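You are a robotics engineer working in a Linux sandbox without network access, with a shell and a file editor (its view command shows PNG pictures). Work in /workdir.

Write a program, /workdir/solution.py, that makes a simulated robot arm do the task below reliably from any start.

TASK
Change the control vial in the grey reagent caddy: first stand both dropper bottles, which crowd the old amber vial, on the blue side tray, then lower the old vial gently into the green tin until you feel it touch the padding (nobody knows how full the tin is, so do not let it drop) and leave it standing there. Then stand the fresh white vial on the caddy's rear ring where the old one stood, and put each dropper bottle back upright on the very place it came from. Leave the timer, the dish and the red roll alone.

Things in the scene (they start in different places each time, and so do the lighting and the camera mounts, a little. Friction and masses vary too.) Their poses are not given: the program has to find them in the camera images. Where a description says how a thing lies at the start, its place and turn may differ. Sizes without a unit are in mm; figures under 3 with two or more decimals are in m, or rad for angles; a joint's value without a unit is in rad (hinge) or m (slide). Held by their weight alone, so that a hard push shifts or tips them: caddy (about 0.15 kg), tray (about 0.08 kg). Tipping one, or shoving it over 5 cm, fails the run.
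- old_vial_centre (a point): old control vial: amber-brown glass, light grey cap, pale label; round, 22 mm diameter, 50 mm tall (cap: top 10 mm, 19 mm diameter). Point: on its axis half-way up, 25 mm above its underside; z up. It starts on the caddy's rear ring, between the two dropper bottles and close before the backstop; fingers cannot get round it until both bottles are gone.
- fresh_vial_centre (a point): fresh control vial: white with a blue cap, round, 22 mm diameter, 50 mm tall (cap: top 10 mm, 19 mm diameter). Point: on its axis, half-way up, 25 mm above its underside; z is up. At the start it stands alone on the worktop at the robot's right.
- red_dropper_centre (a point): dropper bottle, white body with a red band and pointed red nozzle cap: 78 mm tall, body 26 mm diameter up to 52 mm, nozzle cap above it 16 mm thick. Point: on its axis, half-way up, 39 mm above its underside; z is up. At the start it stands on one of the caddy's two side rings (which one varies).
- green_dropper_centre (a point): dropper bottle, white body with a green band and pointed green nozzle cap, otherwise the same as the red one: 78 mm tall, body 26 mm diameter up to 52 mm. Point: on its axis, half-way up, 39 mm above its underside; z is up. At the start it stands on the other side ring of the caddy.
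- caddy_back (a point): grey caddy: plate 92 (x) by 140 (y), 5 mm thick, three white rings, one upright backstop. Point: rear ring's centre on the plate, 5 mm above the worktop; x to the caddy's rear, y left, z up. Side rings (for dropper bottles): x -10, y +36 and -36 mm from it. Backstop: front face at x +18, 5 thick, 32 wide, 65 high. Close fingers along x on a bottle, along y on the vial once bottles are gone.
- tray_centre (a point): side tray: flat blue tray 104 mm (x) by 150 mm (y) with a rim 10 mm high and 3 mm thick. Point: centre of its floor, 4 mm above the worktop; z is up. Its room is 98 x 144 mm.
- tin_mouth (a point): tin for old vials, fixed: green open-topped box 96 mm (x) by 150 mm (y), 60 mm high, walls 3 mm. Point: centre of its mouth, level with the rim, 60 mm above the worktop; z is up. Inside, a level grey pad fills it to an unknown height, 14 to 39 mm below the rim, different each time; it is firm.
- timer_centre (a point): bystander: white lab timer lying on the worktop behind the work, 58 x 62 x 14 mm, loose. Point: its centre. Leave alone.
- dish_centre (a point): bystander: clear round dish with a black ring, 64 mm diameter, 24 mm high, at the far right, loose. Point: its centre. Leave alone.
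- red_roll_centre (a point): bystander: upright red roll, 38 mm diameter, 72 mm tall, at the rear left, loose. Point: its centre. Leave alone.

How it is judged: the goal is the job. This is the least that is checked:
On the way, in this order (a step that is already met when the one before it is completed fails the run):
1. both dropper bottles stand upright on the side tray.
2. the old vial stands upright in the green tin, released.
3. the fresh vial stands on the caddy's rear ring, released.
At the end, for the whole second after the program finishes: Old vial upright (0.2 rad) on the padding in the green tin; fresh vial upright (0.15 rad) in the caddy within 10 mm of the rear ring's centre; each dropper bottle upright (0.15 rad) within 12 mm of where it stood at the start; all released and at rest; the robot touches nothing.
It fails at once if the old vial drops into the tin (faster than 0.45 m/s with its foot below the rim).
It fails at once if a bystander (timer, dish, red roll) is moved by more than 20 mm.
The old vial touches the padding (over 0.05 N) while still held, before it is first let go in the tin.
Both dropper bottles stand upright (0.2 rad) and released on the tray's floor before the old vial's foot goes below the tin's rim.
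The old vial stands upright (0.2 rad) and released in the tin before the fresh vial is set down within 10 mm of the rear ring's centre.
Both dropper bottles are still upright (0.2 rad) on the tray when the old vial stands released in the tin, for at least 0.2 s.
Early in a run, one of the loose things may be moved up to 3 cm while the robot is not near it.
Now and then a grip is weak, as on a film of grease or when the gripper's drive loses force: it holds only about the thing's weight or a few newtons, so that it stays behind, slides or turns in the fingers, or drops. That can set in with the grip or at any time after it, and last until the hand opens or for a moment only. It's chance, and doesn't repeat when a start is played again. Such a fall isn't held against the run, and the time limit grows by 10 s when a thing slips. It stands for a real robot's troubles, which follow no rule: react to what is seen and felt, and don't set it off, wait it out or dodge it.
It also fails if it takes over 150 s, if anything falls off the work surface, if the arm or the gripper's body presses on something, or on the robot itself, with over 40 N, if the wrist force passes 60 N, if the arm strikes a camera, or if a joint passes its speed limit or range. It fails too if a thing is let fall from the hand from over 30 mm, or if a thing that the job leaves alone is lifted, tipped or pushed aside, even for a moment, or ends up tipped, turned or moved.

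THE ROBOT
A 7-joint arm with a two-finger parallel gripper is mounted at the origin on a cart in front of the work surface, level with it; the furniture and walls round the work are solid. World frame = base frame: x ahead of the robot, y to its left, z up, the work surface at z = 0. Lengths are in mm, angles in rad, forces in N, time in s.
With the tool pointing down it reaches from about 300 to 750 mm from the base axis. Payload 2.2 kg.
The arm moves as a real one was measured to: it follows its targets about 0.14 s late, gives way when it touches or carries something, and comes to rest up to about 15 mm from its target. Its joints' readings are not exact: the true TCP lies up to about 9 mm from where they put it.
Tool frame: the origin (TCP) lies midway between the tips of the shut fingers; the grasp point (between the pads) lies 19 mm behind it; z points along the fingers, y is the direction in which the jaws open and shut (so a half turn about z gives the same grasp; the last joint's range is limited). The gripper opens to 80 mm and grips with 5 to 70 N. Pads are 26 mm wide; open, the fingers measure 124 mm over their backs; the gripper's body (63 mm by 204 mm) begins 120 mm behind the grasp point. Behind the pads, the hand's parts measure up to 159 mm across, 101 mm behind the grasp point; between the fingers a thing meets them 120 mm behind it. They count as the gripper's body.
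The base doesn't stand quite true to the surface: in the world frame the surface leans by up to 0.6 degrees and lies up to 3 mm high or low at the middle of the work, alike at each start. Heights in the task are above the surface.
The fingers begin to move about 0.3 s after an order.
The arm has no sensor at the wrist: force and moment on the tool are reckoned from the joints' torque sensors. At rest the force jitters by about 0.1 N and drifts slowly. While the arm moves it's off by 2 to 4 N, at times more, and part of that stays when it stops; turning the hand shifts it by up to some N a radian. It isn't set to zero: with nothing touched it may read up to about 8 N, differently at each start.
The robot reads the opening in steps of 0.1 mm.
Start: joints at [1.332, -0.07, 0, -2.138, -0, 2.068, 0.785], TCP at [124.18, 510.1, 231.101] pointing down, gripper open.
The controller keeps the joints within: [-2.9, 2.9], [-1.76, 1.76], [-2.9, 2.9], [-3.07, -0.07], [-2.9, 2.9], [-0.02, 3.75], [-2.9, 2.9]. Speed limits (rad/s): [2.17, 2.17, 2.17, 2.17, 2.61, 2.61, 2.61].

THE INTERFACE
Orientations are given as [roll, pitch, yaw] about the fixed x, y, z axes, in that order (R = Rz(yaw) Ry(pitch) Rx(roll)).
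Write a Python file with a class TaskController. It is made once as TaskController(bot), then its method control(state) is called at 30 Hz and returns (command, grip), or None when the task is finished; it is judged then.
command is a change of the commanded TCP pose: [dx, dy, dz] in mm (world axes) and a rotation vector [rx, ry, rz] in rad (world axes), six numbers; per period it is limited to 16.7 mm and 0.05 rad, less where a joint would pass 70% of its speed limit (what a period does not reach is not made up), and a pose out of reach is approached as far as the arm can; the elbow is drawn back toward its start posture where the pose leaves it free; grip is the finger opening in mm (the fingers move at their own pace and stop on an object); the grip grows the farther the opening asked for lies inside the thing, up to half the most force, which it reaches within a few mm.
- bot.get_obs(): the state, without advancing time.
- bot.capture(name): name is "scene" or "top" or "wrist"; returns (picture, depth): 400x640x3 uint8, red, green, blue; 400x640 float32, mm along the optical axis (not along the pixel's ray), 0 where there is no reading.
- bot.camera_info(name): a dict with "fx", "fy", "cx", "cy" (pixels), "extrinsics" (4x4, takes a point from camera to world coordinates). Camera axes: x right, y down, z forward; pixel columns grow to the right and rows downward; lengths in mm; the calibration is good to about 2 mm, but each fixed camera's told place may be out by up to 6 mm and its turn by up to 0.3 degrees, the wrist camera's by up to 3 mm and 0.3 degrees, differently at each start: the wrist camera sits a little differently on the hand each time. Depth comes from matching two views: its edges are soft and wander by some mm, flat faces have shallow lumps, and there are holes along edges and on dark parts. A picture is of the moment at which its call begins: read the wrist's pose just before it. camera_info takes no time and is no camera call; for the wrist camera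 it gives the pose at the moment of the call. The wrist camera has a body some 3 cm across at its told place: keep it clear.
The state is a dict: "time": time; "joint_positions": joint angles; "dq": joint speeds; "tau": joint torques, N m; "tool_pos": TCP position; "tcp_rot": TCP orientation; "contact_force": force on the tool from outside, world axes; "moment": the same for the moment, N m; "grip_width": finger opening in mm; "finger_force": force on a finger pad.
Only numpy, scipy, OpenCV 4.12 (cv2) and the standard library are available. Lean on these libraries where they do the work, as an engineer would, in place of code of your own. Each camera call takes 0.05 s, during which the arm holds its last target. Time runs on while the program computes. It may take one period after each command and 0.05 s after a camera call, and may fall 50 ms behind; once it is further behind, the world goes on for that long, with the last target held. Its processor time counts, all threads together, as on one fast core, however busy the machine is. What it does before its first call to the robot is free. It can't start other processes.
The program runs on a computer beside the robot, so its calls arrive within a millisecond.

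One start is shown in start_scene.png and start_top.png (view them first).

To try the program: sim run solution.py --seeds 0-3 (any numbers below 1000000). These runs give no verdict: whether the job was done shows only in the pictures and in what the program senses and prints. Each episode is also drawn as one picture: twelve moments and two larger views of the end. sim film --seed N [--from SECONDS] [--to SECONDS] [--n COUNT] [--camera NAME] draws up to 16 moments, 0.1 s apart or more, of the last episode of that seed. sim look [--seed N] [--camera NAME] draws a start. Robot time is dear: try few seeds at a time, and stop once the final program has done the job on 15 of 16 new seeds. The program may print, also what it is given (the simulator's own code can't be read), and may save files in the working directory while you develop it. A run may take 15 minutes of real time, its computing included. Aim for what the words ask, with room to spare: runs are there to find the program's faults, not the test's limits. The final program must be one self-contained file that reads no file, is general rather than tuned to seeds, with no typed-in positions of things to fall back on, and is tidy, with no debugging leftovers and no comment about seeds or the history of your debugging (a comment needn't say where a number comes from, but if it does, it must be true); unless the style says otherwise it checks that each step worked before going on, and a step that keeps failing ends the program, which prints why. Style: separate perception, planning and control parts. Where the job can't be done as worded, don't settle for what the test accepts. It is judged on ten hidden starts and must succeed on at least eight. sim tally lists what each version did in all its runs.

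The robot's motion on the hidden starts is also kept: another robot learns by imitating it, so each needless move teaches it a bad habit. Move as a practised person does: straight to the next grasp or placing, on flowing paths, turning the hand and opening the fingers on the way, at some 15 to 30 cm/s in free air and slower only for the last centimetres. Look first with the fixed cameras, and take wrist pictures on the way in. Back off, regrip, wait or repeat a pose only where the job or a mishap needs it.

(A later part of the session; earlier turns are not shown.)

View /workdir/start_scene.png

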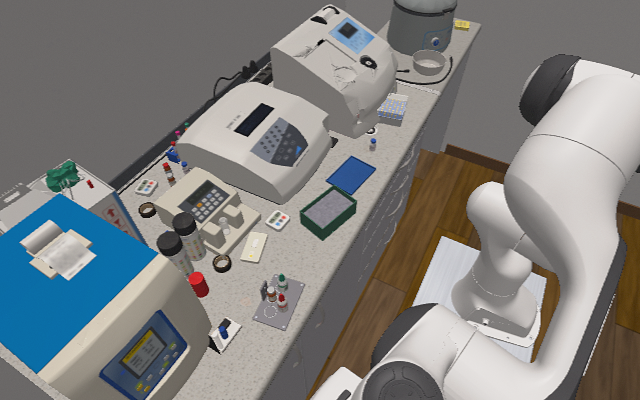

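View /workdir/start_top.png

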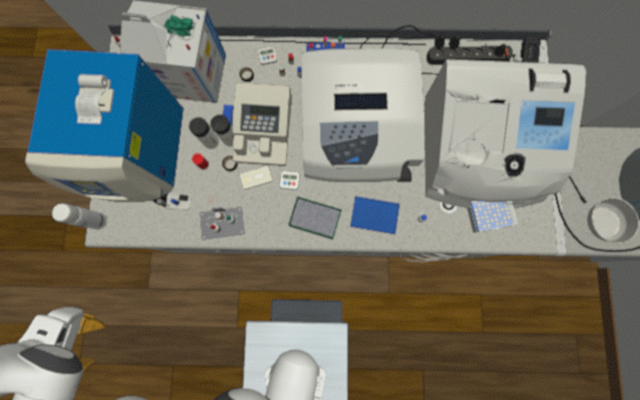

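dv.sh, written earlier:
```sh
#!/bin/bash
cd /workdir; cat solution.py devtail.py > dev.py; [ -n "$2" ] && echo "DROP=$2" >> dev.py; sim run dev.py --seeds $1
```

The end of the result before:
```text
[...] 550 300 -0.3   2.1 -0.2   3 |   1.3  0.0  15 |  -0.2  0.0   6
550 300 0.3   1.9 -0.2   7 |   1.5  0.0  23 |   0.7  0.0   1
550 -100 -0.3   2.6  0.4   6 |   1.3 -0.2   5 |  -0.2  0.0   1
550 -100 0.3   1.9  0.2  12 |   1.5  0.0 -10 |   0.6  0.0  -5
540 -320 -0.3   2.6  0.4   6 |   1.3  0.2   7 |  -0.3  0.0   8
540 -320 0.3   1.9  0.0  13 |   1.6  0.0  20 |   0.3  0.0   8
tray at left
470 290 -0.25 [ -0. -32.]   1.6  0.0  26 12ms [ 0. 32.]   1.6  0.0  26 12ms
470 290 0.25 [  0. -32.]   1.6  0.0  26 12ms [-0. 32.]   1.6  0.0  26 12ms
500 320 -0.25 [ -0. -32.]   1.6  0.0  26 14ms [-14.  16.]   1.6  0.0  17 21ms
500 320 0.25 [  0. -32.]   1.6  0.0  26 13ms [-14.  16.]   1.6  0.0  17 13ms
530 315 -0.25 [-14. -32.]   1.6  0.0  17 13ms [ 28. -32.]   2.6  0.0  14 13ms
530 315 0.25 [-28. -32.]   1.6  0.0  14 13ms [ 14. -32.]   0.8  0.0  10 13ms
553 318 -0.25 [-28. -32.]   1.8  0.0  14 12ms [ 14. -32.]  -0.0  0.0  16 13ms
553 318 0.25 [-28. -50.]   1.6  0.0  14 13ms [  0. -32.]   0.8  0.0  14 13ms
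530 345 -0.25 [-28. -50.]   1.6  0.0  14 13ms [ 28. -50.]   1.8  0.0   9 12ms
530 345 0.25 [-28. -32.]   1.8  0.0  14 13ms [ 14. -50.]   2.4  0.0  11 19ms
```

```bash
cd /workdir && cat solution.py | sed -n 1,520p
```

```bash
cd /workdir && cat solution.py | sed -n 520,1020p
```

```bash
cd /workdir && cat solution.py | sed -n 1020,1500p; cat dv.sh sm.py devtail.py
```

```text
"""Change the control vial in the reagent caddy.

Parts: models of the things, perception (pictures to poses), planning (grasps, placings and
clear paths), control (smooth reference and servo), and the job that ties them together.
Lengths are in mm.  A hand pose is [x, y, z, yaw, pitch]; pitch turns about the jaws' axis.
"""
from collections import deque, namedtuple
from dataclasses import dataclass
from functools import lru_cache
from itertools import product

import cv2
import numpy as np
from scipy import ndimage
from scipy.optimize import least_squares
from scipy.spatial import cKDTree
from scipy.spatial.transform import Rotation

cv2.setNumThreads(1)
UP = np.array([0.0, 0.0, 1.0])


class Failure(Exception):
    """The job cannot go on."""


# ======================================================================================
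# Models
# ======================================================================================

def turn(yaw):
    c, s = np.cos(yaw), np.sin(yaw)
    return np.array([[c, -s, 0], [s, c, 0], [0, 0, 1]])


def hand_rotation(pose):
    c, s = np.cos(pose[4]), np.sin(pose[4])
    return turn(pose[3]) @ np.array([[c, 0, -s], [0, -1, 0], [-s, 0, -c]])


def unit(v):
    return v / np.linalg.norm(v)


def gap(a, b):
    """Distance between two points, seen from above."""
    return float(np.hypot(a[0] - b[0], a[1] - b[1]))


def box_distance(offsets):
    """Signed distance to a box, from the excess over its half size along each axis."""
    outside = np.sqrt(sum(np.maximum(o, 0) ** 2 for o in offsets))
    return outside + np.minimum(np.maximum.reduce(offsets), 0)


class Shape:
    """A bottle or vial: a solid of revolution with coloured bands."""
    PAD, CELLS = 30, 2          # reach of the distance tables, and their cells per mm

    def __init__(self, name, colour, profile, bands, grip_height):
        self.name, self.colour, self.bands, self.grip_height = name, colour, bands, grip_height
        self.profile = np.array(profile, float)         # (height, radius), from the foot up
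        self.height, self.radius = self.profile.max(0)
        outline = np.vstack([[0, 0], self.profile, [self.height, 0]])
        edges = [(np.linspace(a, b, int(2 * gap(a, b)) + 1), unit(b - a))
                 for a, b in zip(outline, outline[1:])]
        rim = np.vstack([points for points, _ in edges])
        normal = np.vstack([np.tile([-d[1], d[0]], (len(points), 1)) for points, d in edges])
        banded = np.any([(rim[:, 0] >= a) & (rim[:, 0] <= b) for a, b in bands], axis=0)
        step = 1 / self.CELLS
        cells = np.stack(np.mgrid[-self.PAD:self.height + self.PAD:step,
                                  0:self.radius + self.PAD:step], -1)
        self._tables = np.stack([cKDTree(rim[part]).query(cells)[0] for part in (~banded, banded)])
        samples = [(s, r * np.cos(a), r * np.sin(a), ns, nr * np.cos(a), nr * np.sin(a), band)
                   for (s, r), (ns, nr), band in zip(rim[2::5], normal[2::5], banded[2::5])
                   for a in np.linspace(0, 2 * np.pi, int(2.5 * r) + 1, endpoint=False)]
        samples = np.array(samples)
        self.skin, self.normals, self.banded = samples[:, :3], samples[:, 3:6], samples[:, 6] > 0
        # Depth is not to be trusted at the edges of end faces and shoulders.
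        self.edge = (abs(self.normals[:, 0]) > 0.4) & (np.hypot(*self.skin[:, 1:].T) > self.radius - 3)

    def misfit(self, along, across, coloured):
        """Distance of points from the part of the surface that has their colour."""
        index = [np.broadcast_to(coloured, along.shape), (along + self.PAD) * self.CELLS,
                 across * self.CELLS]
        return ndimage.map_coordinates(self._tables, index, order=1, mode="nearest")


BOTTLE = [(0, 13), (45, 13), (52, 8), (63, 8), (78, 2.5)]
VIAL = [(0, 11), (38, 11), (40, 9.5), (50, 9.5)]
RED = Shape("red bottle", "red", BOTTLE, [(31, 37), (52, 78)], 20)
GREEN = Shape("green bottle", "green", BOTTLE, [(31, 37), (52, 78)], 20)
OLD = Shape("old vial", "amber", VIAL, [(0, 6), (29, 40)], 17)
FRESH = Shape("fresh vial", "blue", VIAL, [(40, 50)], 17)

CADDY_SIZE, CADDY_FLOOR, RING_ON_PLATE = (92, 140), 5, np.array([20.0, 0, 0])
BACKSTOP_X, BACKSTOP_SIZE = 20.5, (5, 32, 65)
TRAY_SIZE, TRAY_FLOOR, TRAY_RIM = (104, 150), 4, 10
TIN_SIZE, TIN_RIM, PAD_RANGE = (96, 150), 60, (21, 46)
WALL = 3
FINGER_HALF_WIDTH, FULL_OPENING, REACH = 13, 80, 750


def finger_thickness(behind_tip):
    return np.minimum(3 + 0.44 * behind_tip, 39)


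@dataclass
class Body:
    """Where a bottle or vial is: the centre of its underside and its axis."""
    shape: Shape
    foot: np.ndarray
    axis: np.ndarray

    @property
    def upright(self):
        return self.axis[2] > np.cos(0.2)

    @property
    def centre(self):
        return self.foot + self.axis * self.shape.height / 2

    def cylindrical(self, points):
        offset = points - self.foot
        along = offset @ self.axis
        return along, np.sqrt(np.maximum((offset ** 2).sum(-1) - along ** 2, 0))

    def distance(self, points):
        along, across = self.cylindrical(points)
        half = self.shape.height / 2
        radius = np.interp(along, *self.shape.profile.T)
        return box_distance([abs(along - half) - half, across - radius])

    def skin(self):
        """Points all over the surface, and their normals."""
        frame = Rotation.align_vectors([self.axis], [[1, 0, 0]])[0].as_matrix()
        return self.foot + self.shape.skin @ frame.T, self.shape.normals @ frame.T

    def lowest_points(self):
        """The lowest point of the body's rim at its foot and at its shoulder."""
        down = self.axis * self.axis[2] - UP
        return [self.foot + self.axis * along + down / max(np.linalg.norm(down), 1e-6) * self.shape.radius
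                for along in self.shape.profile[:2, 0]]

    def moved(self, rotation, shift):
        return Body(self.shape, rotation @ self.foot + shift, rotation @ self.axis)

    def seen_from(self, rotation, origin):
        return self.moved(rotation.T, -rotation.T @ origin)


@dataclass(eq=False)
class Site:
    """The caddy, tray or tin: its centre on the worktop, turn, size and floor height."""
    origin: np.ndarray
    yaw: float
    size: tuple
    floor: float

    def local(self, points):
        return (points - self.origin) @ turn(self.yaw)

    def on_floor(self, place):
        return self.origin + turn(self.yaw) @ [place[0], place[1], self.floor]

    def outline_distance(self, points):
        p = self.local(points)
        return box_distance([abs(p[..., k]) - self.size[k] / 2 for k in (0, 1)])

    def wall_distance(self, points, rim):
        return box_distance([abs(self.outline_distance(points) + WALL / 2) - WALL / 2,
                             points[..., 2] - self.origin[2] - rim])


class Room:
    """Distances to the furniture and instruments, taken as solid down to the worktop."""
    CELL, LOW, SIZE = 10, np.array([100, -750, 0]), (80, 150, 52)

    def __init__(self, points):
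        cells = ((points - self.LOW) / self.CELL).round().astype(int)
        cells = cells[((cells >= 0) & (cells < self.SIZE))[:, :2].all(1)]
        tops = np.full(self.SIZE[:2], -1)
        np.maximum.at(tops, (cells[:, 0], cells[:, 1]), cells[:, 2])
        tops = np.minimum(tops, ndimage.rank_filter(tops, -3, size=3))
        free = np.arange(self.SIZE[2]) > tops[..., None]
        self.shift = np.zeros(3)
        self.field = self.CELL * (ndimage.distance_transform_edt(free) - ~free)

    def distance(self, points):
        index = np.moveaxis((points - self.shift - self.LOW) / self.CELL, -1, 0)
        return ndimage.map_coordinates(self.field, index, order=1, mode="nearest")


class Scene:
    """What is believed about the things on the bench."""

    def __init__(self, caddy, tray, tin, bodies, room):
        self.caddy, self.tray, self.tin, self.bodies, self.room = caddy, tray, tin, bodies, room

    @property
    def sites(self):
        return self.caddy, self.tray, self.tin

    def worktop(self, point):
        return min(self.sites, key=lambda site: gap(site.origin, point)).origin[2]

    def site_at(self, point):
        return next((site for site in self.sites if site.outline_distance(point) < 0), None)

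    def floor(self, point):
        """Height of whatever a thing would stand on here."""
        site = self.site_at(point)
        return self.worktop(point) if site is None else site.origin[2] + site.floor

    def wall_distance(self, points):
        """Distance to the backstop and to the walls of the tray and the tin."""
        p = self.caddy.local(points) - RING_ON_PLATE
        backstop = box_distance([abs(p[..., 0] - BACKSTOP_X) - BACKSTOP_SIZE[0] / 2,
                                 abs(p[..., 1]) - BACKSTOP_SIZE[1] / 2,
                                 p[..., 2] - CADDY_FLOOR - BACKSTOP_SIZE[2]])
        return np.minimum.reduce([backstop, self.tray.wall_distance(points, TRAY_RIM),
                                  self.tin.wall_distance(points, TIN_RIM)])

    def distance(self, points, ignore=None):
        """Distance to the walls and to the bottles and vials, bar one."""
        return np.minimum.reduce([self.wall_distance(points)] + [
            body.distance(points) for shape, body in self.bodies.items() if shape is not ignore])


# ======================================================================================
# Perception
# ======================================================================================

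COLOURS = {"red": (172, 185, 85), "amber": (6, 15, 85), "finger": (16, 28, 110),     # hues, least saturation
           "green": (60, 92, 65), "blue": (100, 122, 85)}
Patch = namedtuple("Patch", "points hsv")


def has_colour(hsv, colour):
    low, high, saturation = COLOURS[colour]
    hue = (hsv[..., 0].astype(np.int16) - low) % 180
    return (hue <= high - low) & (hsv[..., 1] >= saturation) & (hsv[..., 2] >= 25)


class View:
    """One colour and depth picture, with the pose from which it was taken."""

    def __init__(self, info, picture, depth, correction=(0, 0, 0)):
        self.focal = np.array([info["fx"], info["fy"]])
        self.principal = np.array([info["cx"], info["cy"]])
        self.rotation = np.array(info["extrinsics"])[:3, :3]
        self.position = np.array(info["extrinsics"])[:3, 3] + correction
        self.hsv = cv2.cvtColor(picture, cv2.COLOR_RGB2HSV)
        self.depth = depth
        self.usable = depth > 0

    def project(self, points):
        p = (points - self.position) @ self.rotation
        depth = np.maximum(p[..., 2], 1)
        return p[..., :2] / depth[..., None] * self.focal + self.principal, depth

    def unproject(self, rows, columns):
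        depth = self.depth[rows, columns]
        rays = (np.stack([columns, rows], -1) - self.principal) / self.focal
        return np.column_stack([rays * depth[:, None], depth]) @ self.rotation.T + self.position

    def readings(self, points):
        """For points in space: whether they have a reading, how far behind them it lies, and its colour."""
        pixels, depth = self.project(points)
        inside = np.clip(pixels.round().astype(int), 0, np.array(self.depth.shape[::-1]) - 1)
        index = inside[:, 1], inside[:, 0]
        return self.usable[index] & (abs(pixels - inside).max(1) < 1), self.depth[index] - depth, self.hsv[index]

    def pixels(self, centre=None, reach=0, stride=1):
        """Usable pixels that show the cube round a point, or all of them."""
        low, high = np.array([0, 0]), np.array(self.depth.shape[::-1])
        if centre is not None:
            corners = self.project(centre + np.array(list(product((-1, 1), repeat=3))) * reach)[0]
            low, high = (np.clip(c, low, high).astype(int) for c in (corners.min(0), corners.max(0)))
        rows, columns = np.nonzero(self.usable[low[1]:high[1]:stride, low[0]:high[0]:stride])
        return rows * stride + low[1], columns * stride + low[0]

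    def patch(self, centre=None, reach=0, stride=1):
        rows, columns = self.pixels(centre, reach, stride)
        return Patch(self.unproject(rows, columns), self.hsv[rows, columns])

    def blobs(self, mask):
        """Points of each connected region of a mask."""
        labels = cv2.connectedComponents((mask & self.usable).astype(np.uint8))[1]
        regions = ndimage.value_indices(labels, ignore_value=0).values()
        return [self.unproject(*region) for region in regions if len(region[0]) >= 3]


class WristView(View):
    """A view from the hand, in which the fingers are masked out."""

    def __init__(self, info, picture, depth, state, mount_error):
        self.hand = Rotation.from_euler("xyz", state["tcp_rot"]).as_matrix()
        self.tcp, self.opening = np.array(state["tool_pos"]), state["grip_width"]
        super().__init__(info, picture, depth, -self.hand @ mount_error)
        fingers = np.zeros(depth.shape, np.uint8)
        for side in (-1, 1):
            corners = np.array([(x, side * (self.opening / 2 + y), -back)
                                for back in (0, 82, 125) for y in (0, finger_thickness(back))
                                for x in (-FINGER_HALF_WIDTH, FINGER_HALF_WIDTH)])
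            outline = self.project(corners @ self.hand.T + self.tcp)[0]
            cv2.fillConvexPoly(fingers, cv2.convexHull(outline.round().astype(np.int32)), 1)
        self.usable &= cv2.dilate(fingers, np.ones((9, 9), np.uint8)) == 0

    def in_hand_frame(self, points):
        return (points - self.tcp) @ self.hand

    def finger_region(self):
        """Hand-frame points and colours of everything near the fingers."""
        rows, columns = np.nonzero((self.depth[::2, ::2] > 0) & (self.depth[::2, ::2] < 260))
        rows, columns = 2 * rows, 2 * columns
        return Patch(self.in_hand_frame(self.unproject(rows, columns)), self.hsv[rows, columns])


def measure_mount_error(view):
    """How far from their true place the wrist camera sees the open fingers' faces."""
    points, hsv = view.finger_region()
    x, y, z = points[has_colour(hsv, "finger")].T
    half, tip = view.opening / 2, (z > -60) & (z < -15)
    front = tip & (abs(y) > half + 4) & (x > 6)
    inner = [y[tip & (abs(x) < 7) & (abs(y - side * half) < 6)] for side in (-1, 1)]
    if min(front.sum(), *map(len, inner)) < 20:
        return np.zeros(3)
    return np.array([np.percentile(x[front], 70) - FINGER_HALF_WIDTH,
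                     np.mean([np.median(face) for face in inner]), 0])


def level(heights, spread):
    """The lowest height that many points share."""
    counts, edges = np.histogram(heights, np.arange(-25, 26))
    counts = ndimage.gaussian_filter1d(counts.astype(float), spread / 2)
    peaks = (counts == ndimage.maximum_filter1d(counts, 3)) & (counts >= 0.35 * counts.max())
    return float(np.mean(heights[abs(heights - edges[np.argmax(peaks)] - 0.5) < spread]))


def worktop_plane(points, centre, spread):
    """The worktop's height at a point and its slopes along x and y, or None."""
    design = np.column_stack([np.ones(len(points)), points[:, :2] - centre[:2]])
    near = abs(points[:, 2]) < 25
    if near.sum() < 200:
        return None
    plane = np.array([level(points[near, 2], spread), 0, 0])
    for _ in range(4):
        close = np.flatnonzero(abs(points[:, 2] - design @ plane) < spread)[::3]
        plane = np.linalg.lstsq(design[close], points[close, 2], rcond=None)[0]
    return plane


def fit_rectangle(points, votes, size, centre, yaws, reach):
    """Centre, turn and score of the rectangle that holds the most votes."""
    half = int(max(size) / 2 + reach + 20)
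    cells = (points[:, :2] - centre[:2]).round().astype(int) + half
    inside = ((cells >= 0) & (cells <= 2 * half)).all(1)
    side = 2 * half + 1
    grid = np.bincount(cells[inside] @ [side, 1], votes[inside], side ** 2).reshape(side, side).astype(np.float32)
    window = slice(half - reach, half + reach + 1)
    shifts = np.stack(np.mgrid[-reach:reach + 1, -reach:reach + 1], -1)
    pull = 3 * np.linalg.norm(shifts, axis=-1)
    box = (size[1] + 1, size[0] + 1)

    def match(yaw):
        rotation = cv2.getRotationMatrix2D((half, half), -np.degrees(yaw), 1)
        score = cv2.boxFilter(cv2.warpAffine(grid, rotation, grid.shape), -1, box, normalize=False)
        score = score[window, window] - pull
        weights = np.maximum(score - score.max() + 40, 0)
        shift = np.tensordot(weights, shifts) / weights.sum()
        return score.max(), yaw, centre[:2] + turn(yaw)[:2, :2] @ shift

    coarse = max(map(match, yaws))[1]
    fine = coarse + np.linspace(-0.04, 0.04, 7)
    scores = np.array([match(yaw)[0] for yaw in fine])
    weights = np.maximum(scores - scores.max() + 40, 0)
    score, yaw, place = match(float(weights @ fine / weights.sum()))
    return place, yaw, score


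def survey(view, tcp):
    """The scene as a fixed camera shows it, good to about a centimetre."""
    points, hsv = view.patch()
    above = points[:, 2] > -30
    points, hsv = points[above], hsv[above]
    arm = np.outer(np.clip(points[:, :2] @ tcp[:2] / (tcp[:2] @ tcp[:2]), 0, 1), tcp[:2])
    free = np.linalg.norm(points[:, :2] - arm, axis=1) > 220
    points, hsv = points[free], hsv[free]
    reachable = np.hypot(*points[:, :2].T) < REACH
    plane = worktop_plane(points[reachable], np.zeros(2), 7)
    if plane is None:
        raise Failure("no worktop in view")
    room = np.column_stack([points[:, :2], points[:, 2] - plane[0] - points[:, :2] @ plane[1:]])
    work, heights, hsv = room[reachable], room[reachable, 2], hsv[reachable]
    bare = (abs(heights) < 10) & (hsv[:, 1] < 70)
    yaws = np.arange(-0.6, 0.61, 0.06)

    def locate(name, members, size, floor):
        if members.sum() < 60:
            raise Failure(f"the {name} is not in view")
        centre = np.median(work[members], axis=0)
        place, yaw, _ = fit_rectangle(work, 1.0 * members - bare, size, centre, yaws, 60)
        return Site(np.append(place, 0), yaw, size, floor)

    def marks(colour, low, high):
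        """Size and place of each small spot of a colour at the given height, outside the tin."""
        found = []
        for blob in view.blobs(has_colour(view.hsv, colour)):
            top = blob[blob[:, 2] >= np.median(blob[:, 2])].mean(0)
            if len(blob) > 70 or not 0 < top[2] < 120 or np.ptp(blob[:, :2], axis=0).max() > 45:
                continue
            if (low < top[2] - plane @ [1, *top[:2]] < high and np.hypot(*top[:2]) < REACH
                    and tin.outline_distance(top) > 7):
                found.append((len(blob), np.append(top[:2], 0)))
        return found

    tray = locate("tray", has_colour(hsv, "blue") & (abs(heights - 5) < 12), TRAY_SIZE, TRAY_FLOOR)
    raised = (heights > 14) & (heights < TIN_RIM + 10)
    green = has_colour(hsv, "green") & raised
    if not green.any():
        raise Failure("the tin is not in view")
    crowd = cKDTree(work[green, :2]).query_ball_point(work[green, :2], 150, return_length=True)
    rim = work[green][crowd > 0.6 * crowd.max()]
    around = cKDTree(rim[:, :2]).query(work[:, :2], distance_upper_bound=50)[0] < 50
    tin = locate("tin", raised & around, TIN_SIZE, np.mean(PAD_RANGE))

    pairs = [(m + n, red, green) for (m, red), (n, green) in product(marks("red", 35, 95), marks("green", 35, 95))
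             if 35 < gap(red, green) < 135]
    caps = [cap for cap in marks("blue", 22, 65) if cap[1][1] < 0 and tray.outline_distance(cap[1]) > 5]
    if not pairs or not caps:
        raise Failure("the dropper bottles or the fresh vial are not in view")
    _, red, green = max(pairs, key=lambda pair: pair[0])
    fresh = min(caps, key=lambda cap: gap(cap[1], (0, 0)))[1]
    caddy = Site((red + green) / 2 - [10, 0, 0], 0.0, CADDY_SIZE, CADDY_FLOOR)
    bodies = {RED: Body(RED, red + UP * CADDY_FLOOR, UP), GREEN: Body(GREEN, green + UP * CADDY_FLOOR, UP),
              OLD: Body(OLD, caddy.on_floor(RING_ON_PLATE), UP), FRESH: Body(FRESH, fresh, UP)}
    known = ((caddy.outline_distance(room) < 25) | (tin.outline_distance(room) < 15)
             | (np.hypot(*(room - fresh)[:, :2].T) < 30)) & (room[:, 2] < 100)
    return Scene(caddy, tray, tin, bodies, Room(room[~known & (room[:, 2] > 28)]))


def refine_site(view, scene, site, spread):
    """The site's pose from a wrist view, searched within `spread` rad of the believed turn."""
    stride = 1 if site is scene.caddy else 2
    points, hsv = view.patch(site.origin + UP * 15, np.array([115, 130, 20]), stride)
    plain = points[hsv[:, 1] < 90][::5 // stride ** 2]
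    outside = np.all([other.outline_distance(plain) > 0 for other in scene.sites], axis=0)
    plane = worktop_plane(plain[outside], site.origin, 2)
    if plane is None:
        return None
    heights = points[:, 2] - plane[0] - (points - site.origin)[:, :2] @ plane[1:]
    blue = has_colour(hsv, "blue")
    if site is scene.caddy:
        members = (abs(heights - CADDY_FLOOR) < 2) & ~blue
        others = (heights < 2) | blue & (heights < 12)
    elif site is scene.tray:
        members, others = blue & (heights < 13), ~blue & (heights < 8)
    else:
        members = (heights > 15) & (heights < TIN_RIM + 4) & (site.outline_distance(points) < 22)
        others = heights < 8
    votes = stride ** 2 * (1.0 * members - others)
    yaws = site.yaw + np.arange(-spread, spread + 0.01, 0.06)
    place, yaw, score = fit_rectangle(points, votes, site.size, site.origin, yaws, 48)
    if score < 0.2 * np.prod(site.size):
        return None
    found = Site(np.append(place, plane[0]), yaw, site.size, site.floor)
    if site is scene.tin:
        pad = heights[(found.outline_distance(points) < -12) & (abs(heights - np.mean(PAD_RANGE)) < 18)]
        if len(pad) > 100:
            found.floor = float(np.median(pad))
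    return found


def agreement(view, body):
    """Share of the body's surface in view that the picture bears out; None if it is hidden."""
    points, normals = body.skin()
    sight = view.position - points
    facing = ((normals * sight).sum(1) / np.linalg.norm(sight, axis=1) > 0.4) & ~body.shape.edge
    valid, behind, hsv = view.readings(points[facing])
    shown = valid & (behind > -8)
    if shown.mean() < 0.35:
        return None
    shares = [np.mean(behind[shown] < 5)]
    coloured, banded = has_colour(hsv[shown], body.shape.colour), body.shape.banded[facing][shown]
    for part, right in ((banded, coloured), (~banded, ~coloured)):
        if part.mean() > 0.25 or part.sum() > 40:
            shares.append(1.6 * right[part].mean())
    return float(min(shares))


def stands_out(view, body):
    """Whether the picture shows free space beside the body, so that it is no part of something larger."""
    side = np.cross(body.axis, unit(view.position - body.centre))
    side = unit(side) if np.linalg.norm(side) > 0.05 else np.array([1.0, 0, 0])
    beside = [body.foot + body.axis * along + side * sign * (body.shape.radius + 7)
              for along in np.linspace(0.2, 0.9, 8) * body.shape.height for sign in (-1, 1)]
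    valid, behind, _ = view.readings(np.array(beside))
    return (behind[valid] > 2).sum() >= max(0.4 * valid.sum(), 3)


def fit_body(guesses, points, coloured, shifts, tilts):
    """Take the guess that explains the most points and adjust it along the given freedoms."""
    keep = slice(None, None, len(points) // 500 + 1)
    points, coloured = points[keep], coloured[keep]
    shape = guesses[0].shape
    along, across = np.array([guess.cylindrical(points) for guess in guesses]).transpose(1, 0, 2)
    support = (np.maximum(1 - shape.misfit(along, across, coloured) / 5, 0) * (1 + coloured)).sum(1)
    start = guesses[np.argmax(support)]
    near = start.distance(points) < 8
    if near.sum() < 25:
        return None
    points, coloured = points[near], coloured[near]
    shifts, tilts = np.reshape(shifts, (-1, 3)), np.reshape(tilts, (-1, 3))

    def adjusted(x):
        axis = Rotation.from_rotvec(x[len(shifts):] @ tilts / 25).apply(start.axis)
        return Body(shape, start.centre + x[:len(shifts)] @ shifts - axis * shape.height / 2, axis)

    fit = least_squares(lambda x: shape.misfit(*adjusted(x - 10).cylindrical(points), coloured),
```

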